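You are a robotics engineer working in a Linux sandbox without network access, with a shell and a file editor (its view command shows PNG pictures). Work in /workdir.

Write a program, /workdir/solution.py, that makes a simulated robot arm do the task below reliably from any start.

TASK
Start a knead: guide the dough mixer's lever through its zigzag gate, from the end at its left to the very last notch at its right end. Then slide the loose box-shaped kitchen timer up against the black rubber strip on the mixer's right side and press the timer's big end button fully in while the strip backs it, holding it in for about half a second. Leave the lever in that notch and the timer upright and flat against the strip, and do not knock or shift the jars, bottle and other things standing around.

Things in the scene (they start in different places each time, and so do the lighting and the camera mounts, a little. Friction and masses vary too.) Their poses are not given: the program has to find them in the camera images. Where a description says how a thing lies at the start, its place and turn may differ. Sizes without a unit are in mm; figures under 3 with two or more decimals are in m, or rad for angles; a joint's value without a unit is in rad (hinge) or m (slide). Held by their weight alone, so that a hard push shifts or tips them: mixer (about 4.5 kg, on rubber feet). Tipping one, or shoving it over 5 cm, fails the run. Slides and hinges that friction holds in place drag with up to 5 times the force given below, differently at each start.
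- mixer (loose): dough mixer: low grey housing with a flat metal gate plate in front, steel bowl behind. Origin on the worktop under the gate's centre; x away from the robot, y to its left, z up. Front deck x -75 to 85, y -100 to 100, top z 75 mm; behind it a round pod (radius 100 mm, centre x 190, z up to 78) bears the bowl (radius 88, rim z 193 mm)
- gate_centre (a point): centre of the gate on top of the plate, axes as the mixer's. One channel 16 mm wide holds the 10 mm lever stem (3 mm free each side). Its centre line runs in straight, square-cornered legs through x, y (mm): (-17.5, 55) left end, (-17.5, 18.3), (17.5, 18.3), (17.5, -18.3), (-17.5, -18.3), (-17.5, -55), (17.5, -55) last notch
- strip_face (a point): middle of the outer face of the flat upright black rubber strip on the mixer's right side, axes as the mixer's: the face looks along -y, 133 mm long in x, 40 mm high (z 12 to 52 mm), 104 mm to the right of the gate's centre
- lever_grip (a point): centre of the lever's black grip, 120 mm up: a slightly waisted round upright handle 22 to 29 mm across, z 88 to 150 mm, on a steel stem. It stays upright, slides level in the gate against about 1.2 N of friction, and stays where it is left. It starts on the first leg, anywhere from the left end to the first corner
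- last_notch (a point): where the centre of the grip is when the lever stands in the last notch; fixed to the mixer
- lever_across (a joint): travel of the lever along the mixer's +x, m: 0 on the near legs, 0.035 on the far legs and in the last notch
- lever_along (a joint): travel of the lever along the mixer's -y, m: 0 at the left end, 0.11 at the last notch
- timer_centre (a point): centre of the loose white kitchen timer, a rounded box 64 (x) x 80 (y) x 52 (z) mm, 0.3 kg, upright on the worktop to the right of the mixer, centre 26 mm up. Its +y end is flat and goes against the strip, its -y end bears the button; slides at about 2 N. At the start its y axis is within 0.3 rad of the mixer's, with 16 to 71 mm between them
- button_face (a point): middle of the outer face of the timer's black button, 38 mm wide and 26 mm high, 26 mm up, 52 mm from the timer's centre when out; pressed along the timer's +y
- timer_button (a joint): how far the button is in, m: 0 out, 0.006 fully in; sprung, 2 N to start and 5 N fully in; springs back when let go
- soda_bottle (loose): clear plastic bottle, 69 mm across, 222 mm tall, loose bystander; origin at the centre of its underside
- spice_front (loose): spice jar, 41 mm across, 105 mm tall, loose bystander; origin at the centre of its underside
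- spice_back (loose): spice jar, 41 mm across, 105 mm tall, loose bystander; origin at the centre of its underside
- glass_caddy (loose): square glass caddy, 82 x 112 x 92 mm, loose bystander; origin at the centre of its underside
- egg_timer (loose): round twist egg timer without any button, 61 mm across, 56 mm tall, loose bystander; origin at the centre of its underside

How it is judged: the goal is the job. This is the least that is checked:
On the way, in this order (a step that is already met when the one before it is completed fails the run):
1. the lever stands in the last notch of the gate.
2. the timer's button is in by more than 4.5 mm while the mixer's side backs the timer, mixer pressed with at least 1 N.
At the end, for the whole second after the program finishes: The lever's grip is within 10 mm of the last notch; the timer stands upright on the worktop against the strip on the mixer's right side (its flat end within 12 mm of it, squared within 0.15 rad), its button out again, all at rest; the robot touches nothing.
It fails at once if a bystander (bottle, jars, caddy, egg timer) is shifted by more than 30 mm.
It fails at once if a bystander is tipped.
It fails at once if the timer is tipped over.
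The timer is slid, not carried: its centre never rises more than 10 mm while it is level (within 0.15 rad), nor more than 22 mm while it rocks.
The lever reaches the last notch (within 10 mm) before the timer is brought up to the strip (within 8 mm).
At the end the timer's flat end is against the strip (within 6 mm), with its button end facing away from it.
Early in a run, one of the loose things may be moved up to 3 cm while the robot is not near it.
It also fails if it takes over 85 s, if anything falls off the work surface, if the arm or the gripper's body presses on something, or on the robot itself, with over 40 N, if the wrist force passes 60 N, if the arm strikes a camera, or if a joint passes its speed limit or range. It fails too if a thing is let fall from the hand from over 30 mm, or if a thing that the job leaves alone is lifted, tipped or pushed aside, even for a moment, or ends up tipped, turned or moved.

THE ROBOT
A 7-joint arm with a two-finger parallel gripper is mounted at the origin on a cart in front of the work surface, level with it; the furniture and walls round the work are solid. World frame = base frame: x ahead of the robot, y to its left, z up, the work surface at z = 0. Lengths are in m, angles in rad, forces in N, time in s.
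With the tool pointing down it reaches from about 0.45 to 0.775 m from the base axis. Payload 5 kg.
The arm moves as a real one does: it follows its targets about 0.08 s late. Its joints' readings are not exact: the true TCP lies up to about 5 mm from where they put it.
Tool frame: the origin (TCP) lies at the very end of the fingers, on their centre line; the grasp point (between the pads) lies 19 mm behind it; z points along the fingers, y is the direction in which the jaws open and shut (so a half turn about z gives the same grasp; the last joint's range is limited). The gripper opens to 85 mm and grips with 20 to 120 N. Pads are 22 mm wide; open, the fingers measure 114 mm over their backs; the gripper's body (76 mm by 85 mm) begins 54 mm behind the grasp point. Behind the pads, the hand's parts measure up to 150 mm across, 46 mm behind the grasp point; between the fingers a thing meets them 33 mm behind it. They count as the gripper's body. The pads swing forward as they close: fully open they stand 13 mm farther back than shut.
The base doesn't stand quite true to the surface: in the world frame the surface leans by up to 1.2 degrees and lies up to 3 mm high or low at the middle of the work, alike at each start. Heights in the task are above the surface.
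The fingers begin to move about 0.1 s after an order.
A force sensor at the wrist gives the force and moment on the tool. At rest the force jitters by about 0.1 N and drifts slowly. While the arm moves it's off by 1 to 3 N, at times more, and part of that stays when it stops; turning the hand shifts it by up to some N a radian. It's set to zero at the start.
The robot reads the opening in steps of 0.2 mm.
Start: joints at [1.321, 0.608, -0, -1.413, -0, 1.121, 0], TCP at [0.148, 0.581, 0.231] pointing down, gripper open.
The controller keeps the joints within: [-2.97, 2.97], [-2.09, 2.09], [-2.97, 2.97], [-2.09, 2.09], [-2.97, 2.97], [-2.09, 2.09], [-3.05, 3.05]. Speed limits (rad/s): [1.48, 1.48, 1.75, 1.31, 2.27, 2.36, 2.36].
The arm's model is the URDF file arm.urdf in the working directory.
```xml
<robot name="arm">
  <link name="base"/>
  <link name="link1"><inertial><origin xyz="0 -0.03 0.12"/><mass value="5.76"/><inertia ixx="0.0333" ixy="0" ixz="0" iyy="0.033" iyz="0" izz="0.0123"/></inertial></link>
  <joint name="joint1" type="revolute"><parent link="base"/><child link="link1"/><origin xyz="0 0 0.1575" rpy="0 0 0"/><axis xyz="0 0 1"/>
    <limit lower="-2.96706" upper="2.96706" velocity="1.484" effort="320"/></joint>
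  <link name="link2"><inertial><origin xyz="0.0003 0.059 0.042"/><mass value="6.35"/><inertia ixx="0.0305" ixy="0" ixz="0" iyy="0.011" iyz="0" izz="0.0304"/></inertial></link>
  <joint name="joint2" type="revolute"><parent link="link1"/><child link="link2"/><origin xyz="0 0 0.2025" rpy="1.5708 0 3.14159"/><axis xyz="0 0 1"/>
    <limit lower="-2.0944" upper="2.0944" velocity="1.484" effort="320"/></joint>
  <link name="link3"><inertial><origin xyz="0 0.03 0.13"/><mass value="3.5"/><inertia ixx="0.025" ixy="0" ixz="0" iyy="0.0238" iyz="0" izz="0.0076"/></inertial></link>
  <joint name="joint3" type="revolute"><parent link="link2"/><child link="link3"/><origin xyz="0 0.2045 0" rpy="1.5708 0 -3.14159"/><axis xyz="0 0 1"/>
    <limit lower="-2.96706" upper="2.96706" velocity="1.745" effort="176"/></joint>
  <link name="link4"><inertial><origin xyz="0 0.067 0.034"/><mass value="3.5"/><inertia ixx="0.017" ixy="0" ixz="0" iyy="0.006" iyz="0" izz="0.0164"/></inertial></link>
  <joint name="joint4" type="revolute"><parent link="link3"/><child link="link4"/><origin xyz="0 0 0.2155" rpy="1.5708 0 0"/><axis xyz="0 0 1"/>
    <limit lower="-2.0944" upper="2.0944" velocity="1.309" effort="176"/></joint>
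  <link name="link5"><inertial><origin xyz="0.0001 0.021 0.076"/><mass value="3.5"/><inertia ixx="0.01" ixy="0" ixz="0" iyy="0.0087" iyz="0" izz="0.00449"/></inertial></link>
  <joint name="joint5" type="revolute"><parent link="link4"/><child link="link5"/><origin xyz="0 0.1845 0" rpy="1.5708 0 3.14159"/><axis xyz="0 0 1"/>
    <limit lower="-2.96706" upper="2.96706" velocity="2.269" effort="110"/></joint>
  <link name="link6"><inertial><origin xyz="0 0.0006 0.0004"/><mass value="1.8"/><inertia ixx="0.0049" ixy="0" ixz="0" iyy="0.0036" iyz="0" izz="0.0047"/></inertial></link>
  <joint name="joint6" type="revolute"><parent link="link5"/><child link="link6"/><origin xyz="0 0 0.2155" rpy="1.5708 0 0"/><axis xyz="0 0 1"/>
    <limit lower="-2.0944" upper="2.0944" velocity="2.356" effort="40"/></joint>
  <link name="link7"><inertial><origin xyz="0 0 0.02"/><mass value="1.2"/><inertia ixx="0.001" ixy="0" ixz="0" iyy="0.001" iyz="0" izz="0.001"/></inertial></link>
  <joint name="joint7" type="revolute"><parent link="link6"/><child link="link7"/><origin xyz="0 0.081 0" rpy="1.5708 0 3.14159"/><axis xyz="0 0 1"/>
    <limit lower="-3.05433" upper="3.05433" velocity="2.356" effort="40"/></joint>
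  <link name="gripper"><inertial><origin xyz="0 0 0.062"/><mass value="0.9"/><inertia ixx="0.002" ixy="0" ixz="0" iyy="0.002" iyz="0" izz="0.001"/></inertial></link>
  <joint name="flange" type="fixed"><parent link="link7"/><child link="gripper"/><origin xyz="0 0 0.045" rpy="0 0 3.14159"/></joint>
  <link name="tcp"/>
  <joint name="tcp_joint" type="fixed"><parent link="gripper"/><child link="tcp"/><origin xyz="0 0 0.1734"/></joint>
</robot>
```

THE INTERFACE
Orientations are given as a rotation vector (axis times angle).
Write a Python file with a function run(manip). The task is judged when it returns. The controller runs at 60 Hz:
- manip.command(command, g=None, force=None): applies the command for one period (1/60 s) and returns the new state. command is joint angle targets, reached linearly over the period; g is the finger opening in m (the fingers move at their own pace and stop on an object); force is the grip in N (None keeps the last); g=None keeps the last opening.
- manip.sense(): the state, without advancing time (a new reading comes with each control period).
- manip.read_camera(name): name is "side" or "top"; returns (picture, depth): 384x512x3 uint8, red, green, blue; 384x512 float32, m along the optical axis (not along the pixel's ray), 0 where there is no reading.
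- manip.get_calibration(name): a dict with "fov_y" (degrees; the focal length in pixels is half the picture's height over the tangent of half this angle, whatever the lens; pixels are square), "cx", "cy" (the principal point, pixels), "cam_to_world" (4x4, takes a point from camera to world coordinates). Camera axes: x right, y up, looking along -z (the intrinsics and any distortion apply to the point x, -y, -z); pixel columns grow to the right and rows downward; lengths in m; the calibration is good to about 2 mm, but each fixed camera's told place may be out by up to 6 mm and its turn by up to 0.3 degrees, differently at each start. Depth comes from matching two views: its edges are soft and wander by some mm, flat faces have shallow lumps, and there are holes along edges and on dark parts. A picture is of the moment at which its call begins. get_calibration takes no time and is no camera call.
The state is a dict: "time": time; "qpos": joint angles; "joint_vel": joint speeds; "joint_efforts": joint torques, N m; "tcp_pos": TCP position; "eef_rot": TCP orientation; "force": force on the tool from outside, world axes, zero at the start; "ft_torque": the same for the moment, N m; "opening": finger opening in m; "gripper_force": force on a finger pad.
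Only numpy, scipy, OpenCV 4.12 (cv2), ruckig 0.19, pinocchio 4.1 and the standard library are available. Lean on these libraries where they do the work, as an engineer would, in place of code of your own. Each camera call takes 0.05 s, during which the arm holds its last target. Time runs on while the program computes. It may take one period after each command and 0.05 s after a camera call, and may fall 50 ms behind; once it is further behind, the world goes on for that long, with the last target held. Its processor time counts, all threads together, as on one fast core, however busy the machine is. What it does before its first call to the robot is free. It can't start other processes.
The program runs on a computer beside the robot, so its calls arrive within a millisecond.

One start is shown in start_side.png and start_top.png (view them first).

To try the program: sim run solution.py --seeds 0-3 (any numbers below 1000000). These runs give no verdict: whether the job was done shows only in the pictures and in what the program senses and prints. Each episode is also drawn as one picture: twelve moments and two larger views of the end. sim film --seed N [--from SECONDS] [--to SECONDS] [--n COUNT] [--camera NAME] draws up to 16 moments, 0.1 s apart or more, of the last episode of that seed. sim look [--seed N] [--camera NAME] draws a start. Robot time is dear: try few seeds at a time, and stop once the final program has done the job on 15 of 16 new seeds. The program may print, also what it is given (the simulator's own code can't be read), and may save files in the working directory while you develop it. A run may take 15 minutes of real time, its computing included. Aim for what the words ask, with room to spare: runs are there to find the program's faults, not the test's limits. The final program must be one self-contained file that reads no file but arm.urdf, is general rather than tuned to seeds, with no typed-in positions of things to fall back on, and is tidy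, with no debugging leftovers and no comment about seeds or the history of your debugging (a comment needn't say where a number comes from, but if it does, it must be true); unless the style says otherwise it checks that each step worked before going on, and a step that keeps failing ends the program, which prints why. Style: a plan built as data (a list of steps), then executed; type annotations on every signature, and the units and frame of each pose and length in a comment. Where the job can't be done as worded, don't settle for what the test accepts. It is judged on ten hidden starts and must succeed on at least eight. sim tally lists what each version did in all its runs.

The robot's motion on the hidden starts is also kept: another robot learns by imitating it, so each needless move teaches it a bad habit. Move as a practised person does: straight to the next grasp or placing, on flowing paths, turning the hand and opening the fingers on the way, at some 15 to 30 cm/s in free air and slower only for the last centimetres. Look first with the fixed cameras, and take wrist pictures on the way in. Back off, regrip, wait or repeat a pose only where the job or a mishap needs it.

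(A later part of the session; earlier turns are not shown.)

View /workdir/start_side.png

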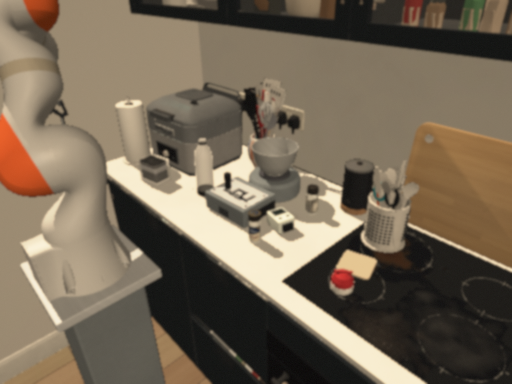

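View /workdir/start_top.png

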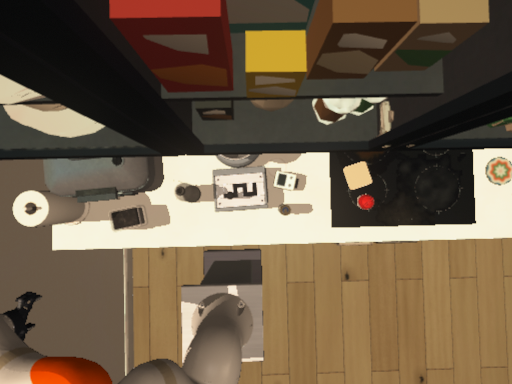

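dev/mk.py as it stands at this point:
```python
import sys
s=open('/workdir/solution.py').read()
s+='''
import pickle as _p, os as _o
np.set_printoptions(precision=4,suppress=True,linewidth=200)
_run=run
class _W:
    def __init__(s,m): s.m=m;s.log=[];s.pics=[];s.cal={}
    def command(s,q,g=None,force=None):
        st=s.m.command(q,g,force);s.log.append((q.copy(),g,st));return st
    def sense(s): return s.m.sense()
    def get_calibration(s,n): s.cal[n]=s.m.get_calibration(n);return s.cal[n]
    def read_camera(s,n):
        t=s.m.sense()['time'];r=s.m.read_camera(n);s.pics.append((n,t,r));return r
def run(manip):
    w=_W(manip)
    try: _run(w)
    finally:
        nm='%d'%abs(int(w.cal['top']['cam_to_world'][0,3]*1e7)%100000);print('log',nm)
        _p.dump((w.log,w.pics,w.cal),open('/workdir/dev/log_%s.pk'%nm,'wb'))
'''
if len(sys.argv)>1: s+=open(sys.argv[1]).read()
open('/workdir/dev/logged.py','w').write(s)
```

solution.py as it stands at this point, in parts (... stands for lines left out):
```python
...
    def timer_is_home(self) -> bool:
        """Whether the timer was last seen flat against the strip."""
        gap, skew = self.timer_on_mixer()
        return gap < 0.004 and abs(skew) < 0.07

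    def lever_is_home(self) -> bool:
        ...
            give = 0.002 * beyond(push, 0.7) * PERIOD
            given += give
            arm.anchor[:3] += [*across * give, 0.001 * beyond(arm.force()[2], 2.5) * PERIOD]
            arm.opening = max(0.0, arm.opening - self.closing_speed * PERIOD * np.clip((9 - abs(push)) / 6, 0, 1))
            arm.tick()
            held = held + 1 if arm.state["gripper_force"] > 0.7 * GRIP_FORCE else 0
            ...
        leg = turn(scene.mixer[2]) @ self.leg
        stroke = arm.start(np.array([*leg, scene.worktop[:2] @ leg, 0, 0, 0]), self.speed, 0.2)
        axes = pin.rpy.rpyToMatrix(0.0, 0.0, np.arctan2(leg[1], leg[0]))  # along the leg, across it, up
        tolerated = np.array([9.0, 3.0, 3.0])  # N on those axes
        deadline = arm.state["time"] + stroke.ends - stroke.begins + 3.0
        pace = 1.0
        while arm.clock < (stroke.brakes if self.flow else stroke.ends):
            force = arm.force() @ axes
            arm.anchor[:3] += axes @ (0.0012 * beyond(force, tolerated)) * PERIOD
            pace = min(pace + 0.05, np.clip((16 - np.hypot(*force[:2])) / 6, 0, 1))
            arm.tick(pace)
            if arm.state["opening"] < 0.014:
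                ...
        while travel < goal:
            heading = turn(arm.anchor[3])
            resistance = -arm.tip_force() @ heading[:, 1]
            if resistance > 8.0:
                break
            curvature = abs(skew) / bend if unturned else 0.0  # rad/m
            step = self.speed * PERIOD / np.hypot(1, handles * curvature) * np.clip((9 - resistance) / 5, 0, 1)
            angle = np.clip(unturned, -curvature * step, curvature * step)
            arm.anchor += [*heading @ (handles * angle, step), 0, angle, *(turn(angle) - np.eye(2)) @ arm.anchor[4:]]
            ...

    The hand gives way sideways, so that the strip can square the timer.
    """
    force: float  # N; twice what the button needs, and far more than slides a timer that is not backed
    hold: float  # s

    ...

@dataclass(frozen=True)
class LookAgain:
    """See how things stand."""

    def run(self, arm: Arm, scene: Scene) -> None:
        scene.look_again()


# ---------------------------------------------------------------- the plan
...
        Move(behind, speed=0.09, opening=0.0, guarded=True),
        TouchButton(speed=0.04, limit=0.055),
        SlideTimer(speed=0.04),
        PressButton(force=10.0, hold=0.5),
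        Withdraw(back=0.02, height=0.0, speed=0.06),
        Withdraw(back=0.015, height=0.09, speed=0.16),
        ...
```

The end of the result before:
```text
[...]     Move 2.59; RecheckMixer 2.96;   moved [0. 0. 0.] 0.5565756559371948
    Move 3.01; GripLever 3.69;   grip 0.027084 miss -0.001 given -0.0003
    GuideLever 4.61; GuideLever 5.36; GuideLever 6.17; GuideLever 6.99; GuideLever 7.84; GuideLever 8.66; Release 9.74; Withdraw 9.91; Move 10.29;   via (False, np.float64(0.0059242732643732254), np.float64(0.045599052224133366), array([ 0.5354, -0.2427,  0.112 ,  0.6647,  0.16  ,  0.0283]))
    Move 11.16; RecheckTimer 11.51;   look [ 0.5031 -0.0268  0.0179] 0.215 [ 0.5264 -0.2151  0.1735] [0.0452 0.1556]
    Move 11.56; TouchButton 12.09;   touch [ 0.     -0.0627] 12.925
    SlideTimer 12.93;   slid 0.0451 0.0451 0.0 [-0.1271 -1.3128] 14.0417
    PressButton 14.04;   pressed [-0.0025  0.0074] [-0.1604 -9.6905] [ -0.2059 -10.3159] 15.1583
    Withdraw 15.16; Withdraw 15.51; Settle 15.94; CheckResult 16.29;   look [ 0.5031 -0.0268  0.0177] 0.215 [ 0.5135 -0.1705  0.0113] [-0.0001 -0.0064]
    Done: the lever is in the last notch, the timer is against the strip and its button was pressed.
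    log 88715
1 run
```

```bash
cd /workdir; cat > dev/inj1.py <<'E'
_survey=Scene.survey
def _s(self,pts):
    _survey(self,pts)
    d=np.array([.02,-.02,.1])
    H0=self.side.homography(self.mixer_from_side,self.side_floor+.076);H1=self.side.homography(self.mixer_from_side+d,self.side_floor+.076)
    self.side.tone=cv2.warpPerspective(self.side.tone,H1@np.linalg.inv(H0),(512,384))
    self.mixer=self.mixer+d;self.mixer_from_side=self.mixer_from_side+d
    self.timer=self.timer+[-.015,.026,.1]
    self.shift=self.shift+[.009,.009]
Scene.survey=_s
E
cat > dev/inj2.py <<'E'
_n={'g':0,'s':0}
_g=GuideLever.run
def _gr(self,arm,scene):
    _n['g']+=1
    if _n['g']==2:
        object.__setattr__(self,'leg',(self.leg[0]/2,0));_g(self,arm,scene)
        object.__setattr__(self,'leg',(0,-.03))
    _g(self,arm,scene)
GuideLever.run=_gr
_p0=PressButton.run
def _pr(self,arm,scene):
    _n['s']+=1
    if _n['s']==1: raise Failure('injected')
    _p0(self,arm,scene)
PressButton.run=_pr
_t=Scene.timer_on_mixer
Scene.timer_on_mixer=lambda self:(_t(self)[0]-.008,0.) if _n['s']==0 else _t(self)
E
python dev/mk.py dev/inj1.py; sim run dev/logged.py --seeds 12 | grep -v drawn; python dev/mk.py dev/inj2.py; sim run dev/logged.py --seeds 13; sim film --seed 9 --from 9 --to 16.5 --n 16 --camera side; python dev/plot.py 46850 2.5 17.5
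```

View /workdir/dev/p.png

```text
seed 12: ran (18.18 s, 0.15 s of it while the program computed)
  peaks (forces smoothed over 0.04 s; joint_speed as a share of its limit): {'wrist_N': 11.73, 'joint_speed': 0.49}
  printed:
    survey [ 0.5106 -0.0414  0.0011] 0.012750000000000001 [-0.0101  0.2449] [0.0048 0.0089]
    Move 0.25;   via (False, np.float64(0.0), np.float64(0.05836776214567549), array([0.3755, 0.2097, 0.2151, 1.4841, 0.    , 0.    ]))
    Move 2.67; RecheckMixer 3.03;   moved [-0.0197  0.0194 -0.1   ] 0.7006851434707642
    Move 3.62; GripLever 4.3;   grip 0.02331 miss -0.0038 given -0.0008
    GuideLever 5.28; GuideLever 5.85; GuideLever 6.67; GuideLever 7.48; GuideLever 8.33; GuideLever 9.15; Release 10.23; Withdraw 10.43; Move 10.82;   via (False, np.float64(0.03), np.float64(0.05124789950415597), array([ 0.4689, -0.2299,  0.1092,  0.4308,  0.2061,  0.0517]))
    Move 11.77; RecheckTimer 12.12;   look [ 0.4908 -0.0214 -0.0891] 0.215 [ 0.4912 -0.2007  0.1659] [0.0358 0.255 ]
    Move 12.72; TouchButton 13.25;   touch [-0.     -0.0786] 13.6833
    SlideTimer 13.68;   slid 0.0363 0.0358 0.0 [-0.2968 -2.0551] 14.7167
    PressButton 14.72;   pressed [-0.0016  0.0054] [-1.2077 -9.6627] [ -1.2947 -10.469 ] 15.6833
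    Withdraw 15.68; Withdraw 16.03; Settle 16.48; CheckResult 16.83;   look [ 0.4908 -0.0213 -0.089 ] 0.215 [ 0.4791 -0.1644 -0.1044] [-0.0004 -0.0154]
    Done: the lever is in the last notch, the timer is against the strip and its button was pressed.
    log 85917
1 run
seed 13: ran (36.6 s, 0.5 s of it while the program computed)
  peaks (forces smoothed over 0.04 s; joint_speed as a share of its limit): {'wrist_N': 18.57, 'joint_speed': 0.62}
  printed:
    survey [ 0.5058 -0.1239 -0.0743] 0.003 [0.0293 0.    ] [-0.0048 -0.0027]
    Move 0.24;   via (False, np.float64(0.0), np.float64(0.06250122859812163), array([0.3687, 0.1558, 0.2207, 1.435 , 0.    , 0.    ]))
    Move 2.89; RecheckMixer 3.26;   moved [0. 0. 0.] 0.664661169052124
    Move 3.31; GripLever 3.99;   grip 0.026862 miss 0.0016 given 0.0006
    GuideLever 4.91; GuideLever 5.69; GuideLever 8.64; Attempt 1 failed: the lever is stuck in the gate.
    Release 12.66; Withdraw 12.82; Move 13.49;   via (False, np.float64(0.0), np.float64(0.06189634443620026), array([ 0.475 , -0.3211,  0.2015,  0.4754,  0.1621, -0.0121]))
    Settle 14.86; LookAgain 15.21;   look [ 0.5056 -0.1353 -0.0346] 0.0548 [ 0.5207 -0.3056  0.1709] [0.0185 0.    ]
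    Move 15.26;   via (False, np.float64(0.0), np.float64(0.06987634224881355), array([ 0.4884, -0.2264,  0.2106,  0.9725,  0.0873, -0.0065]))
    Move 16.43; RecheckMixer 16.78;   moved [ 0.0177 -0.0165 -0.2   ] 0.3470064401626587
    Move 17.33; GripLever 18.0;   grip 0.026862 miss -0.019 given -0.0068
    GuideLever 19.1; GuideLever 19.52; GuideLever 20.33; GuideLever 21.18; GuideLever 22.37; Release 23.5; Withdraw 23.67; Move 24.05;   via (False, np.float64(0.05358637651056182), np.float64(0.03898109267764698), array([ 0.5114, -0.3697,  0.1182,  0.3457,  0.2094,  0.0361]))
    Move 24.98; RecheckTimer 25.35;   look [ 0.5043 -0.135  -0.0454] 0.2128 [ 0.5205 -0.3056  0.168 ] [0.0186 0.    ]
    Move 25.47; TouchButton 26.02;   touch [ 0.   -0.07] 26.6667
    SlideTimer 26.67;   slid 0.019 0.0186 0.0 [ 0.0412 -2.2672] 27.0667
    PressButton 27.07; Attempt 2 failed: injected.
    Release 27.07; Withdraw 27.07; Move 28.47;   via (False, np.float64(0.0), np.float64(0.1012137780159386), array([ 0.4697, -0.4078,  0.202 ,  0.0303,  0.2486,  0.0075]))
    Settle 29.2; LookAgain 29.55;   look [ 0.5043 -0.135  -0.0458] 0.2128 [ 0.5203 -0.2898  0.1164] [0.0104 0.1622]
    Move 29.6;   via (False, np.float64(0.0), np.float64(0.08598678919294833), array([ 0.4878, -0.3941,  0.1467,  0.0598,  0.2488,  0.0149]))
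    Move 30.41; RecheckTimer 30.77;   look [ 0.5043 -0.135  -0.0456] 0.2128 [ 0.5201 -0.2897  0.1212] [0.0103 0.1668]
    Move 30.88; TouchButton 31.43;   touch [ 0.     -0.0694] 32.1
    SlideTimer 32.1;   slid 0.0104 0.0104 0.0 [ 1.0823 -0.922 ] 32.55
    PressButton 32.55;   pressed [-0.0001  0.012 ] [ -0.038 -10.026] [  0.2419 -11.5679] 33.9833
    Withdraw 33.98; Withdraw 34.35; Settle 34.8; CheckResult 35.15;   look [ 0.5043 -0.135  -0.0459] 0.2135 [ 0.5178 -0.2793 -0.0983] [-0.0004 -0.0525]
    Done: the lever is in the last notch, the timer is against the strip and its button was pressed.
    log 75895
seed 13 drawn, picture: /workdir/pics/film_27_13.png
1 run
picture: /workdir/pics/part_0_9.png
```

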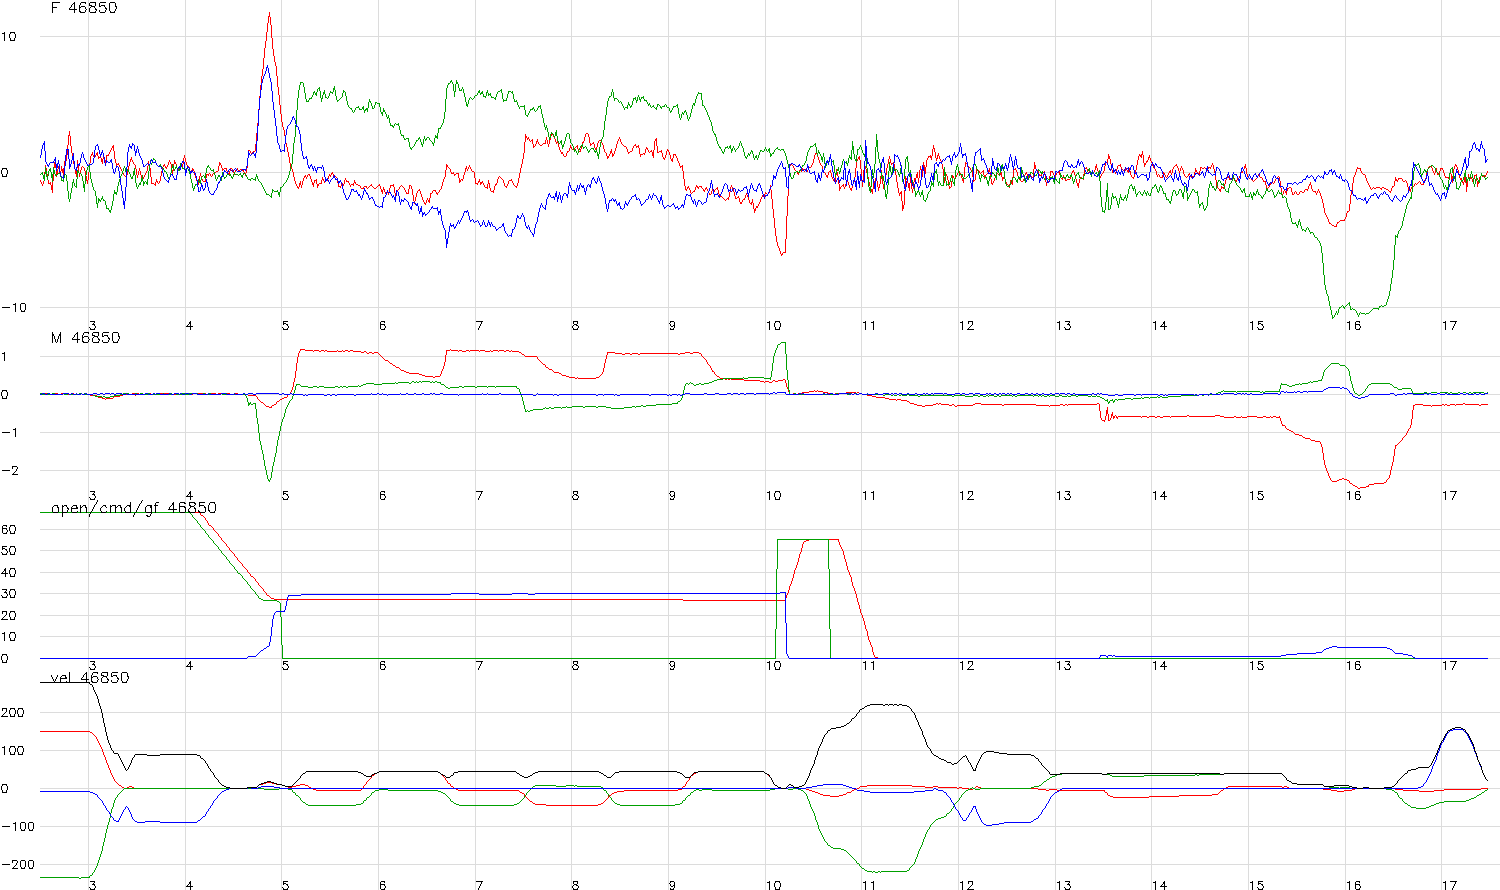

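View /workdir/pics/part_0_9.png

```bash
cd /workdir; python - <<'E'
s=open('solution.py').read()
def rep(a,b):
    global s
    assert a in s,a
    s=s.replace(a,b)
rep("np.array([9.0, 3.0, 3.0])","np.array([8.0, 3.0, 3.0])")
rep("stroke.ends - stroke.begins + 3.0","stroke.ends - stroke.begins + 2.0")
rep("np.clip((16 - np.hypot(*force[:2])) / 6, 0, 1)","np.clip((12.5 - np.hypot(*force[:2])) / 4, 0, 1)")
rep("np.clip((9 - abs(push)) / 6, 0, 1)","np.clip((6 - abs(push)) / 6, 0, 1)")
rep("force=10.0","force=9.0")
rep("N; twice what the button needs, and far more than slides a timer that is not backed","N; well over what bottoms the button or slides a free timer, under what slides the mixer")
rep("if resistance > 8.0:","if resistance > 7.0:")
rep("np.clip((9 - resistance) / 5, 0, 1)","np.clip((8 - resistance) / 4, 0, 1)")
rep("abs(skew) < 0.07","abs(skew) < 0.09")
rep('''    """See how things stand."""

    def run(self, arm: Arm, scene: Scene) -> None:
        scene.look_again()
''','''    """See how things stand, and renew the side picture that later ones are compared with."""

    def run(self, arm: Arm, scene: Scene) -> None:
        scene.look_again()
        scene.side.shoot()
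''')
open('solution.py','w').write(s)
E
cp solution.py dev/devsol.py; sed -i "s#/workdir/solution.py#/workdir/dev/devsol.py#" dev/mk.py; grep -v '# DEV$' dev/devsol.py > solution.py; cat solution.py
```

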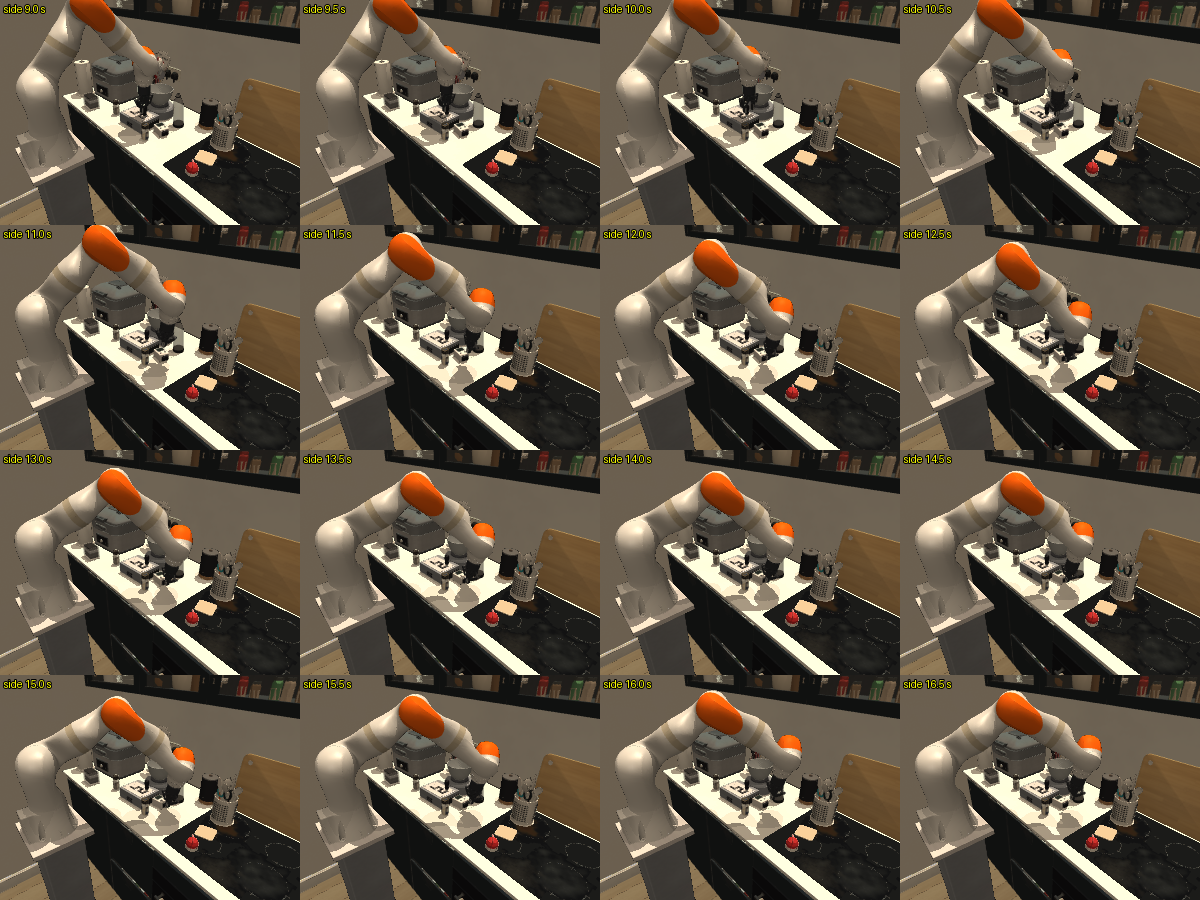

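```text
"""Start a knead: guide the mixer's lever through its gate, slide the timer to the strip, press its button.

Units are m, rad, s and N throughout.

Frames
  world  the robot's base: x ahead, y left, z up.
  mixer  on the worktop under the gate's centre: x away from the robot, y to the mixer's left.
  timer  on the worktop under the timer's centre: +y towards its flat end, -y towards its button.
  A "height" is measured from the worktop; a "z" is in the world frame.

Poses
  flat pose  [x, y, yaw] of the mixer or timer frame, in the world frame.
  hand pose  [x, y, z, yaw, lean_x, lean_y] of the TCP, in the world frame. With yaw and lean zero the
             fingers point down and the jaws open along y; the lean is a level rotation vector.
"""
from __future__ import annotations

from collections import deque
from dataclasses import dataclass
from itertools import product
from typing import Any, Callable, Protocol

import cv2
import numpy as np
import pinocchio as pin
import ruckig
from scipy.optimize import least_squares
from scipy.spatial import cKDTree
from scipy.special import expit

Array = np.ndarray
Reach = tuple[float, float, float]  # how far a search goes each way: m in x, m in y, rad
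cv2.setNumThreads(1)
PERIOD = 1 / 60  # s
CELL = 0.003  # m per pixel of a picture redrawn from straight above

# The mixer: m, mixer frame.
GATE = np.array([(-17.5, 55), (-17.5, 18.3), (17.5, 18.3), (17.5, -18.3),
                 (-17.5, -18.3), (-17.5, -55), (17.5, -55)]) / 1000  # centre line, left end to last notch
STATIONS = np.r_[0, np.cumsum(np.linalg.norm(np.diff(GATE, axis=0), axis=1))]  # of those points, along the gate
PLATE_HEIGHT = 0.076
GRIP_HEIGHTS = (0.09, 0.15)  # bottom and top of the lever's grip
GRIP_RADIUS = 0.012
STRIP_Y = -0.104

# The timer: m, timer frame.
TIMER_HEIGHT = 0.052
FLAT_END_Y = 0.040
BUTTON_Y = -0.052

# The robot.
WORK_CENTRE = np.array([0.55, 0.0, 0.0])  # flat pose in the middle of what the arm reaches
WORK_REACH = (0.25, 0.40, 0.4)  # how far from it the mixer is sought: m, m, rad
SHOULDER = np.array([0.0, 0.0, 0.36])  # m, world
CLOSEST_WRIST = 0.425  # m from the shoulder, short of the elbow's limit
HAND_SPHERES = np.array([  # x, y, z, radius: m, tool frame; fingers, knuckles, body, flange, wrist
    (0, -0.03, -0.015, 0.017), (0, 0.03, -0.015, 0.017), (0, -0.048, -0.07, 0.025), (0, 0.048, -0.07, 0.025),
    (0, 0, -0.12, 0.045), (0, 0, -0.21, 0.06), (0, 0, -0.30, 0.08)])
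WANTED_ROOM = 0.05  # m round those spheres on a free-air path
MOMENT_ARM = 0.21  # m from the fingertips to where the wrist moment is measured
TURN_RATE = 1.8  # of the hand, rad/s
GRIP_FORCE = 30.0  # N
LEVER_TRAIL = 0.0015  # m by which the dragged lever trails the hand, as the fingers flex
BUMP_FORCE = 8.0  # N
ATTEMPTS = 3
LAST_START = 58.0  # s; a later attempt could not be finished in time


class Failure(Exception):
    """A step did not do what it should; the message says why."""


# ---------------------------------------------------------------- geometry

def turn(angle: float) -> Array:
    """The 2x2 rotation by an angle (rad)."""
    c, s = np.cos(angle), np.sin(angle)
    return np.array([[c, -s], [s, c]])


def to_world(frame: Array, xy: Array) -> Array:
    """Points (m) given in the frame with this flat pose, in the world frame."""
    return np.asarray(xy) @ turn(frame[2]).T + frame[:2]


def to_local(frame: Array, xy: Array) -> Array:
    """World points (m), in the frame with this flat pose."""
    return (np.asarray(xy) - frame[:2]) @ turn(frame[2])


def hand_rotation(pose: Array) -> Array:
    """The tool-to-world rotation matrix of a hand pose."""
    return pin.exp3(np.array([pose[4], pose[5], 0.0])) @ pin.rpy.rpyToMatrix(np.pi, 0.0, pose[3])


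# ---------------------------------------------------------------- vision

@dataclass(frozen=True)
class Mark:
    """A level dark rectangle on a thing: centre, half sizes and height (m, the thing's frame)."""
    x: float
    y: float
    half_x: float
    half_y: float
    height: float

    def inset(self, xy: Array) -> Array:
        """How far (m) points lie inside the mark; negative outside."""
        return np.minimum(self.half_x - abs(xy[..., 0] - self.x), self.half_y - abs(xy[..., 1] - self.y))


@dataclass(frozen=True)
class Pattern:
    """The dark marks on a thing's light top."""
    name: str
    height: float  # of the top, m
    low: tuple[float, float]  # corners of the part that is compared with the picture: m, the thing's frame
    high: tuple[float, float]
    shades: tuple[tuple[Mark, ...], ...]  # marks, grouped by their shade of grey


CHANNEL = tuple(Mark(*(a + b) / 2, *(abs(b - a) / 2 + 0.007), 0.072) for a, b in zip(GATE, GATE[1:]))
PLATE_SURROUND = (*(Mark(x, 0.0, 0.01, 0.11, PLATE_HEIGHT) for x in (-0.07, 0.07)),
                  *(Mark(0.0, y, 0.08, 0.01, PLATE_HEIGHT) for y in (-0.10, 0.10)))
SCREWS = tuple(Mark(x, y, 0.002, 0.002, PLATE_HEIGHT) for x, y in product((-0.045, 0.045), (-0.08, 0.08)))
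GATE_PATTERN = Pattern("gate", PLATE_HEIGHT, (-0.068, -0.096), (0.068, 0.096), (CHANNEL, PLATE_SURROUND, SCREWS))
DECK = Pattern("mixer", PLATE_HEIGHT, (-0.099, -0.123), (0.099, 0.123), ())  # with its outline; matched by picture
DISPLAY = (Mark(0.0, 0.0134, 0.022, 0.015, TIMER_HEIGHT),)
KEYS = tuple(Mark(x, -0.021, 0.004, 0.004, TIMER_HEIGHT) for x in (-0.015, 0.015))
BUTTON = (Mark(0.0, -0.047, 0.019, 0.005, 0.039),)
TIMER_PATTERN = Pattern("timer", TIMER_HEIGHT, (-0.028, -0.058), (0.028, 0.036), (DISPLAY, KEYS, BUTTON))


class Camera:
    """A fixed camera and its latest picture."""

    def __init__(self, manip: Any, name: str, blur: float) -> None:
        """blur: the width (m) over which an edge on the worktop fades in this camera's pictures."""
        self.manip, self.name, self.blur = manip, name, blur
        calibration = manip.get_calibration(name)
        focal = 192 / np.tan(np.radians(calibration["fov_y"]) / 2)  # pixels
        to_camera = np.array([[1, 0, -calibration["cx"]], [0, -1, calibration["cy"]], [0, 0, -focal]]) / focal
        self.origin = calibration["cam_to_world"][:3, 3]  # m, world
        self.to_ray = calibration["cam_to_world"][:3, :3] @ to_camera  # pixel to world step per m of depth
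        rows, columns = np.mgrid[:384, :512].astype(np.float32)
        self.rays = cv2.transform(cv2.merge([columns, rows, np.ones_like(rows)]), self.to_ray)
        self.tone = self.depth = np.zeros((384, 512), np.float32)  # logarithm of the grey level; m

    def shoot(self) -> None:
        """Take a new picture."""
        colour, self.depth = self.manip.read_camera(self.name)
        self.tone = np.log(cv2.cvtColor(colour, cv2.COLOR_RGB2GRAY).astype(np.float32) + 30)

    def cloud(self) -> Array:
        """Points seen (m, world), thinned, without those that float between two surfaces."""
        depth = cv2.medianBlur(self.depth, 3)
        step = cv2.morphologyEx(depth, cv2.MORPH_GRADIENT, np.ones((3, 3), np.uint8))
        good = ((depth > 0) & (step < 0.06))[::2, ::2]
        return self.origin + self.rays[::2, ::2][good] * depth[::2, ::2][good, None]

    def homography(self, frame: Array, z: float) -> Array:
        """From (x, y, 1) on the level plane at world z (m), in the frame with this flat pose, to pixels."""
        plane = np.eye(3)
        plane[:2, :2] = turn(frame[2])
        plane[:, 2] = np.array([frame[0], frame[1], z]) - self.origin
        return np.linalg.solve(self.to_ray, plane)


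@dataclass(frozen=True)
class Patch:
    """Some pixels of a picture, each with its line of sight.

    Only the steps in tone between neighbours are compared with a pattern, so a shadow spoils just its own rim.
    """
    foot: Array  # where each line meets the worktop: m, world xy
    slope: Array  # change of world xy per m of height
    blur: float  # m
    pairs: Array  # indices of neighbouring pixels, 2 x n
    steps: Array  # in tone, across those pairs

    @staticmethod
    def cut(camera: Camera, pattern: Pattern, frame: Array, floor: float) -> Patch:
        """The pixels on a pattern that has this flat pose, over a worktop at world z = floor (m)."""
        corners = np.array([[pattern.low, (pattern.low[0], pattern.high[1]),
                             pattern.high, (pattern.high[0], pattern.low[1])]])
        outline = cv2.perspectiveTransform(corners, camera.homography(frame, floor + pattern.height))
        mask = np.zeros(camera.tone.shape, np.uint8)
        inside = cv2.fillConvexPoly(mask, np.round(outline * 16).astype(np.int32), 1, shift=4).nonzero()
        slope = camera.rays[inside][:, :2].astype(float) / camera.rays[inside][:, 2:]
        foot = camera.origin[:2] + slope * (floor - camera.origin[2])
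        pairs = cKDTree(np.transpose(inside)).query_pairs(1.5, output_type="ndarray").T
        return Patch(foot, slope, camera.blur, pairs, np.subtract(*camera.tone[inside][pairs]))

    def covers(self, pattern: Pattern, frame: Array) -> Array:
        """How far (0 to 1) each pixel is covered by each shade of a pattern that has this flat pose."""
        foot, slope = to_local(frame, self.foot), self.slope @ turn(frame[2])
        insets = [np.max([mark.inset(foot + slope * mark.height) for mark in marks], axis=0) for marks in pattern.shades]
        return expit(4 / self.blur * np.array(insets))

    def with_lever(self, covers: Array, xy: Array) -> Array:
        """Those covers with the lever's grip in front of them, standing at xy (m, world)."""
        offset = xy - self.foot
        nearest = np.clip((offset * self.slope).sum(1) / ((self.slope ** 2).sum(1) + 1e-9), *GRIP_HEIGHTS)
        grip = expit(4 / self.blur * (GRIP_RADIUS - np.hypot(*(offset - self.slope * nearest[:, None]).T)))
        return np.vstack([covers * (1 - grip), grip])

    def misfit(self, covers: Array) -> Array:
        """The steps in tone left unexplained by these covers, each in the dark shade that suits it best."""
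        basis = covers[:, self.pairs[0]] - covers[:, self.pairs[1]]
        shades = np.linalg.solve(basis @ basis.T + 1e-6 * np.eye(len(basis)), basis @ self.steps)
        return np.minimum(shades, 0) @ basis - self.steps


def refine(misfit: Callable[[Array], Array], frame: Array) -> Array:
    """The flat pose near this one that has the least misfit."""
    return least_squares(misfit, frame, x_scale=[0.003, 0.003, 0.08], loss="soft_l1", f_scale=0.1,
                         ftol=1e-4, max_nfev=15).x


def gradients(image: Array) -> Array:
    """An image's two slopes, as two channels."""
    smooth = cv2.GaussianBlur(image.astype(np.float32), (3, 3), 0)
    return cv2.merge([cv2.Sobel(smooth, -1, 1, 0), cv2.Sobel(smooth, -1, 0, 1)])


def drawing(pattern: Pattern, blur: float) -> Array:
    """A pattern as it should look from straight above, its edges fading over `blur` (m); one pixel per CELL."""
    grid = np.dstack(np.meshgrid(*(np.arange(low, high, CELL) for low, high in zip(pattern.low, pattern.high))))
    return expit(-4 / blur * np.max([mark.inset(grid) for marks in pattern.shades for mark in marks], axis=0))


def overhead(camera: Camera, image: Array, pattern: Pattern, frame: Array, floor: float,
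             margin: tuple[float, float] = (0.0, 0.0)) -> Array:
    """A camera's image redrawn like `drawing`, over a pattern with this flat pose and a margin (m) round it."""
    low, high = np.subtract(pattern.low, margin), np.add(pattern.high, margin)
    from_cells = np.array([[CELL, 0, low[0]], [0, CELL, low[1]], [0, 0, 1]])
    return cv2.warpPerspective(image, camera.homography(frame, floor + pattern.height) @ from_cells,
                               np.ceil((high - low) / CELL).astype(int), flags=cv2.INTER_LINEAR | cv2.WARP_INVERSE_MAP)


def search(camera: Camera, pattern: Pattern, template: Array, around: Array, reach: Reach, floor: float) -> Array:
    """The rough flat pose of a pattern that looks like `template`, within reach of the flat pose `around`.

    A place scores by the likeness of its edges and by the share of it that lies at the pattern's height.
    """
    edges = gradients(template)
    z = camera.origin[2] + camera.rays[..., 2] * camera.depth
    level = (abs(z - floor - pattern.height) < 0.02).astype(np.float32)
    found = []
    for yaw in around[2] + np.linspace(-reach[2], reach[2], 2 * round(reach[2] / 0.1) + 1):
        frame = np.array([*around[:2], yaw])
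        tone, flat = (overhead(camera, image, pattern, frame, floor, reach[:2]) for image in (camera.tone, level))
        likeness = cv2.matchTemplate(gradients(tone), edges, cv2.TM_CCORR_NORMED)
        share = cv2.blur(flat, template.shape[::-1], anchor=(0, 0))[:likeness.shape[0], :likeness.shape[1]]
        _, score, _, place = cv2.minMaxLoc(likeness * share)
        found.append((score, *to_world(frame, np.array(place) * CELL - reach[:2]), yaw))
    score, *pose = max(found)
    if score < 0.2:
        raise Failure(f"the {camera.name} camera does not see the {pattern.name}")
    return np.array(pose)
def gate_point(station: float) -> Array:
    """The point (m, mixer frame) this far (m) along the gate's centre line."""
    return np.array([np.interp(station, STATIONS, axis) for axis in GATE.T])


def fit_mixer(camera: Camera, mixer: Array, floor: float, station: float | None = None) -> tuple[Array, float]:
    """The mixer's flat pose, from a rough one, and how far (m) the lever is along the gate unless that is given."""
    patch = Patch.cut(camera, GATE_PATTERN, mixer, floor)

    def misfit(pose: Array, covers: Array, along: float) -> Array:
        return patch.misfit(patch.with_lever(covers, to_world(pose, gate_point(along))))

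    def likeliest(pose: Array, stations: Array) -> float:
        covers = patch.covers(GATE_PATTERN, pose)
        return min(np.clip(stations, 0, STATIONS[-1]), key=lambda along: np.linalg.norm(misfit(pose, covers, along)))

    rough = likeliest(mixer, np.arange(0, STATIONS[-1] + 0.006, 0.006)) if station is None else station
    mixer = refine(lambda pose: misfit(pose, patch.covers(GATE_PATTERN, pose), rough), mixer)
    return mixer, likeliest(mixer, rough + np.linspace(-0.006, 0.006, 17)) if station is None else station


def find_mixer(camera: Camera, around: Array, reach: Reach, floor: float) -> tuple[Array, float]:
    """The mixer's flat pose, and how far (m) the lever is along the gate."""
    return fit_mixer(camera, search(camera, GATE_PATTERN, drawing(GATE_PATTERN, camera.blur), around, reach, floor), floor)


def find_timer(camera: Camera, around: Array, reach: Reach, floor: float) -> Array:
    """The timer's flat pose."""
    timer = search(camera, TIMER_PATTERN, drawing(TIMER_PATTERN, camera.blur), around, reach, floor)
    patch = Patch.cut(camera, TIMER_PATTERN, timer, floor)
    return refine(lambda pose: patch.misfit(patch.covers(TIMER_PATTERN, pose)), timer)


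def fit_worktop(cloud: Array) -> Array:
    """[a, b, c] of the worktop's plane z = a x + b y + c (m, world), from the points within the arm's reach."""
    points = cloud[(abs(cloud[:, 2]) < 0.02) & (cloud[:, 0] > 0.3) & (np.hypot(*cloud[:, :2].T) < 0.8)]
< truncated lines 297-518 >
...smallest detour that keeps clear of the obstacles."""
    tree = cKDTree(scene.obstacles, balanced_tree=False)
    shares = np.linspace(0, 1, 24)
    spheres = np.array([hand_rotation(start + share * (end - start)) @ HAND_SPHERES[:, :3].T for share in shares])
    across = turn(np.pi / 2) @ (end - start)[:2] / np.linalg.norm((end - start)[:2])
    options = []
    for share, aside, rise in product((0.65, 0.85), (0.0, -0.03, 0.03), (0.0, 0.02, 0.04, 0.06, 0.08)):
        via = start + share * (end - start) + np.array([*aside * across, rise, 0, 0, 0])
        path = np.array([np.interp(shares, (0, share, 1), axis) for axis in zip(start[:3], via[:3], end[:3])]).T
        centres = path[:, None] + spheres.transpose(0, 2, 1)
        room = tree.query(centres, distance_upper_bound=0.13)[0] - HAND_SPHERES[:, 3]
        crowding = np.square(np.clip(WANTED_ROOM - room.min(axis=1), 0, None) / WANTED_ROOM).sum()
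        in_reach = np.linalg.norm(centres[:, -1] - SHOULDER, axis=1).min() > CLOSEST_WRIST
        options.append((not in_reach, np.hypot(aside, rise) + 0.2 * crowding, room.min(), via))
    return min(options, key=lambda option: option[:2])[-1]


# ---------------------------------------------------------------- steps

class Step(Protocol):
    """One entry of the plan. It raises Failure if it does not work."""

    def run(self, arm: Arm, scene: Scene) -> None: ...


@dataclass(frozen=True)
class Move:
    """Go to a place through free air, flowing on into the next step."""
    place: Place
    speed: float  # m/s
    opening: float  # of the fingers, set on the way: m
    detour: bool = False  # bend the path round obstacles
    guarded: bool = False  # stop at a bump

    def run(self, arm: Arm, scene: Scene) -> None:
        arm.opening = self.opening
        arm.tare()
        target = scene.resolve(self.place)
        for pose in [choose_via(scene, arm.goal(), target), target] if self.detour else [target]:
            arm.travel(pose - arm.goal(), self.speed, 0.35, flow=True, guarded=self.guarded)


@dataclass(frozen=True)
class Withdraw:
    """Take the hand along the mixer's -y and up to a height, flowing on into the next step."""
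    back: float  # m
    height: float  # of the TCP, m; it is never lowered
    speed: float  # m/s

    def run(self, arm: Arm, scene: Scene) -> None:
        x, y, z = arm.goal()[:3]
        up = max(0.0, scene.worktop @ [x, y, 1] + self.height - z)
        arm.travel(np.array([*turn(scene.mixer[2]) @ (0, -self.back), up, 0, 0, 0]), self.speed, 0.35, flow=True)


@dataclass(frozen=True)
class Settle:
    """Let the hand come to rest."""

    def run(self, arm: Arm, scene: Scene) -> None:
        while arm.strokes:
            arm.tick()


def redirect(arm: Arm, target: Array) -> None:
    """Make the hand's path end at another hand pose; a large correction is finished before going on."""
    change = target - arm.goal()
    arm.start(change, 0.1, 0.25)
    while np.linalg.norm(change[:2]) > 0.006 and arm.strokes:
        arm.tick()


@dataclass(frozen=True)
class RecheckMixer:
    """As the hand nears `place` and hides the gate from above, see from the side if anything has been moved."""
    place: Place

    def run(self, arm: Arm, scene: Scene) -> None:
        moved = scene.follow_mixer()
        scene.add_obstacles(scene.side.cloud(), arm.skeleton())
        if moved:
            redirect(arm, scene.resolve(self.place))


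@dataclass(frozen=True)
class RecheckTimer:
    """As the hand nears `place`, see that the lever is home and where the timer is now."""
    place: Place

    def run(self, arm: Arm, scene: Scene) -> None:
        earlier = scene.timer
        scene.look_again()
        if not scene.lever_is_home():
            raise Failure("the lever is not in the last notch")
        if np.all(abs(scene.timer - earlier) < (0.002, 0.002, 0.05)):
            scene.timer = earlier  # not moved, and seen better before the hand's shadow fell on it
        else:
            redirect(arm, scene.resolve(self.place))


def beyond(force: Array | float, limit: Array | float) -> Array:
    """The part of a force (N) that exceeds a limit (N), axis by axis."""
    return force - np.clip(force, -limit, limit)


@dataclass(frozen=True)
class GripLever:
    """Close on the lever, giving way to the finger that touches first.

    The opening at that touch tells how far the hand was off the lever, and so corrects the cameras.
    """
    closing_speed: float  # of the opening, m/s

    def run(self, arm: Arm, scene: Scene) -> None:
        across = turn(scene.mixer[2])[:, 0]
        given, side, first_opening, held = 0.0, 0.0, 0.0, 0  # m; sign; m; periods
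        for count in range(round(4.0 / PERIOD)):
            if count <= 8:
                arm.tare()
            push = arm.tip_force() @ across
            if not side and abs(push) > 0.7:
                side, first_opening = np.sign(push), arm.state["opening"]
            give = 0.002 * beyond(push, 0.7) * PERIOD
            given += give
            arm.anchor[:3] += [*across * give, 0.001 * beyond(arm.force()[2], 2.5) * PERIOD]
            arm.opening = max(0.0, arm.opening - self.closing_speed * PERIOD * np.clip((6 - abs(push)) / 6, 0, 1))
            arm.tick()
            held = held + 1 if arm.state["gripper_force"] > 0.7 * GRIP_FORCE else 0
            if held >= 4 or arm.state["opening"] < 0.016:
                break
        if held < 4 or not 0.016 < arm.state["opening"] < 0.034:
            raise Failure("the fingers did not get hold of the lever")
        arm.opening = 0.0
        miss = side * (first_opening - arm.state["opening"]) / 2  # m
        scene.shift = scene.shift + across * miss
        arm.start(np.array([*across * (miss - given), 0, 0, 0, 0]), 0.02, 0.15)  # back onto the channel's line


@dataclass(frozen=True)
class GuideLever:
    """Take the gripped lever along one leg of the gate, giving way to the walls and slowing against resistance."""
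    leg: tuple[float, float]  # m, mixer frame
    speed: float  # m/s
    flow: bool  # round the corner into the next leg

    def run(self, arm: Arm, scene: Scene) -> None:
        leg = turn(scene.mixer[2]) @ self.leg
        stroke = arm.start(np.array([*leg, scene.worktop[:2] @ leg, 0, 0, 0]), self.speed, 0.2)
        axes = pin.rpy.rpyToMatrix(0.0, 0.0, np.arctan2(leg[1], leg[0]))  # along the leg, across it, up
        tolerated = np.array([8.0, 3.0, 3.0])  # N on those axes
        deadline = arm.state["time"] + stroke.ends - stroke.begins + 2.0
        pace = 1.0
        while arm.clock < (stroke.brakes if self.flow else stroke.ends):
            force = arm.force() @ axes
            arm.anchor[:3] += axes @ (0.0012 * beyond(force, tolerated)) * PERIOD
            pace = min(pace + 0.05, np.clip((12.5 - np.hypot(*force[:2])) / 4, 0, 1))
            arm.tick(pace)
            if arm.state["opening"] < 0.014:
                raise Failure("the lever slipped out of the fingers")
            if arm.state["time"] > deadline:
                raise Failure("the lever is stuck in the gate")


@dataclass(frozen=True)
class Release:
    """Open the fingers, if they hold something, until they are well off it."""
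    opening: float  # m

    def run(self, arm: Arm, scene: Scene) -> None:
        if arm.state["opening"] < 0.005:
            return
        arm.opening = self.opening
        for _ in range(round(1.5 / PERIOD)):
            if arm.state["opening"] > 0.035:
                return
            arm.tick()
        raise Failure("the fingers do not open")


@dataclass(frozen=True)
class TouchButton:
    """Advance along the timer's axis until the fingers feel its button."""
    speed: float  # m/s
    limit: float  # m

    def run(self, arm: Arm, scene: Scene) -> None:
        ahead = turn(scene.timer[2])[:, 1]
        stroke = arm.start(np.array([*ahead * self.limit, 0, 0, 0, 0]), self.speed, 0.35)
        arm.tare()
        while -arm.tip_force() @ ahead < 0.7 or len(arm.strokes) > 1:
            if arm.clock > stroke.ends:
                raise Failure("the fingers did not meet the timer")
            if np.linalg.norm(arm.force()) > BUMP_FORCE:
                raise Failure("the hand bumped into something")
            arm.tick()
        arm.halt()


@dataclass(frozen=True)
class SlideTimer:
    """Push the timer up to the strip by its button end, steering it square on the way.

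    A pushed box runs like a barrow: the middle of its far end, the "wheel", keeps to the box's own heading.
    """
    speed: float  # of the fingers, m/s

    def run(self, arm: Arm, scene: Scene) -> None:
        gap, skew = scene.timer_on_mixer()
        handles = FLAT_END_Y - BUTTON_Y  # from the fingers to the wheel, m
        travel = (arm.anchor[:2] - arm.state["tcp_pos"][:2]) @ turn(arm.anchor[3])[:, 1]  # commanded so far, m
        bend = np.clip(gap - travel - 0.002, max(0.03 * abs(skew), 0.002), 0.04)  # travel that squares it, m
        goal, unturned = max(gap, travel + bend), -skew
        while travel < goal:
            heading = turn(arm.anchor[3])
            resistance = -arm.tip_force() @ heading[:, 1]
            if resistance > 7.0:
                break
            curvature = abs(skew) / bend if unturned else 0.0  # rad/m
            step = self.speed * PERIOD / np.hypot(1, handles * curvature) * np.clip((8 - resistance) / 4, 0, 1)
            angle = np.clip(unturned, -curvature * step, curvature * step)
            arm.anchor += [*heading @ (handles * angle, step), 0, angle, *(turn(angle) - np.eye(2)) @ arm.anchor[4:]]
            travel, unturned = travel + step, unturned - angle
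            arm.tick()


@dataclass(frozen=True)
class PressButton:
    """Press on until the button bottoms with the strip behind the timer, and hold it there.

    The hand gives way sideways, so that the strip can square the timer.
    """
    force: float  # N; well over what bottoms the button or slides a free timer, under what slides the mixer
    hold: float  # s

    def run(self, arm: Arm, scene: Scene) -> None:
        heading = turn(arm.anchor[3])
        start, held = arm.anchor[:2].copy(), 0.0
        for _ in range(round(5.0 / PERIOD)):
            sideways, back = arm.tip_force() @ heading
            arm.anchor[:2] += heading @ (0.003 * beyond(sideways, 0.4), 0.0018 * (self.force + back)) * PERIOD
            arm.tick()
            held = held + PERIOD if -back > 0.75 * self.force else 0.0
            if held >= self.hold and (abs(sideways) < 1.5 or held >= 1.5 * self.hold):
                scene.pressed = True
                return
            if np.linalg.norm(arm.anchor[:2] - start) > 0.03:
                break
        raise Failure("the button did not meet a firm stop")


@dataclass(frozen=True)
class CheckResult:
    """See that the lever is home and the timer stands flat against the strip."""

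    def run(self, arm: Arm, scene: Scene) -> None:
        scene.look_again()
        if not scene.lever_is_home():
            raise Failure("the lever is not in the last notch")
        if not scene.timer_is_home():
            gap, skew = scene.timer_on_mixer()
            raise Failure(f"the timer ended {gap * 1000:.0f} mm from the strip and {skew:.2f} rad askew")


@dataclass(frozen=True)
class LookAgain:
    """See how things stand, and renew the side picture that later ones are compared with."""

    def run(self, arm: Arm, scene: Scene) -> None:
        scene.look_again()
        scene.side.shoot()


# ---------------------------------------------------------------- the plan

def lever_steps(station: float) -> list[Step]:
    """Grip the lever, which is this far (m) along the gate, take it to the last notch and slip off it sideways."""
    lever = gate_point(station)
    over, near, grip = (Place("mixer", *lever, height, yaw=np.pi / 2) for height in (0.205, 0.170, 0.110))
    corners = GATE + LEVER_TRAIL * np.array([(0, 0), (0, -1), (1, -1), (1, -1), (-1, -1), (-1, -1), (2, -1)])
    legs = np.diff([lever, *corners[STATIONS > station]], axis=0)
    return [
        Move(over, speed=0.28, opening=0.068, detour=True),
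        Move(near, speed=0.10, opening=0.068),
        RecheckMixer(near),
        Move(grip, speed=0.09, opening=0.068, guarded=True),
        GripLever(closing_speed=0.055),
        *(GuideLever(tuple(leg), speed=0.045, flow=i < len(legs) - 1) for i, leg in enumerate(legs)),
        Release(opening=0.055),
        Withdraw(back=0.06, height=0.115, speed=0.16),
    ]


def timer_steps() -> list[Step]:
    """Come down behind the timer with the fingers shut and the hand leaning back; slide it, press, leave."""
    over, near, behind = (Place("timer", 0.0, BUTTON_Y - 0.034, height, lean=0.25) for height in (0.105, 0.07, 0.022))
    return [
        Move(over, speed=0.22, opening=0.0, detour=True),
        Move(near, speed=0.10, opening=0.0),
        RecheckTimer(near),
        Move(behind, speed=0.09, opening=0.0, guarded=True),
        TouchButton(speed=0.04, limit=0.055),
        SlideTimer(speed=0.04),
        PressButton(force=9.0, hold=0.5),
        Withdraw(back=0.02, height=0.0, speed=0.06),
        Withdraw(back=0.015, height=0.09, speed=0.16),
        Settle(),
        CheckResult(),
    ]


def recovery_steps() -> list[Step]:
    """After a mishap: let go, lift clear, and look from where the arm hides neither the gate nor the timer."""
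    return [
        Release(opening=0.068),
        Withdraw(back=0.005, height=0.19, speed=0.12),
        Move(Place("mixer", -0.02, -0.30, 0.19, lean=0.25), speed=0.22, opening=0.0, detour=True),
        Settle(),
        LookAgain(),
    ]


def make_plan(scene: Scene) -> list[Step]:
    """The steps for what is still to be done."""
    if not scene.lever_is_home():
        return lever_steps(scene.station) + timer_steps()
    return [] if scene.pressed and scene.timer_is_home() else timer_steps()


def execute(plan: list[Step], arm: Arm, scene: Scene) -> None:
    """Carry out the steps in order."""
    for step in plan:
        step.run(arm, scene)


def run(manip: Any) -> None:
    """Do the job, starting afresh from what the cameras show if a step fails."""
    model = pin.buildModelFromUrdf("arm.urdf")
    arm, scene = Arm(manip, model), Scene(manip)
    try:
        scene.survey(arm.skeleton())
        for attempt in range(1, ATTEMPTS + 1):
            try:
                execute(make_plan(scene), arm, scene)
                print("Done: the lever is in the last notch, the timer is against the strip and its button was pressed.")
                return
            except Failure as failure:
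                print(f"Attempt {attempt} failed: {failure}.")
                arm.stop_dead()
                execute(recovery_steps(), arm, scene)
                if attempt == ATTEMPTS or arm.state["time"] > LAST_START:
                    raise
    except Failure as failure:
        print(f"Giving up: {failure}.")
```

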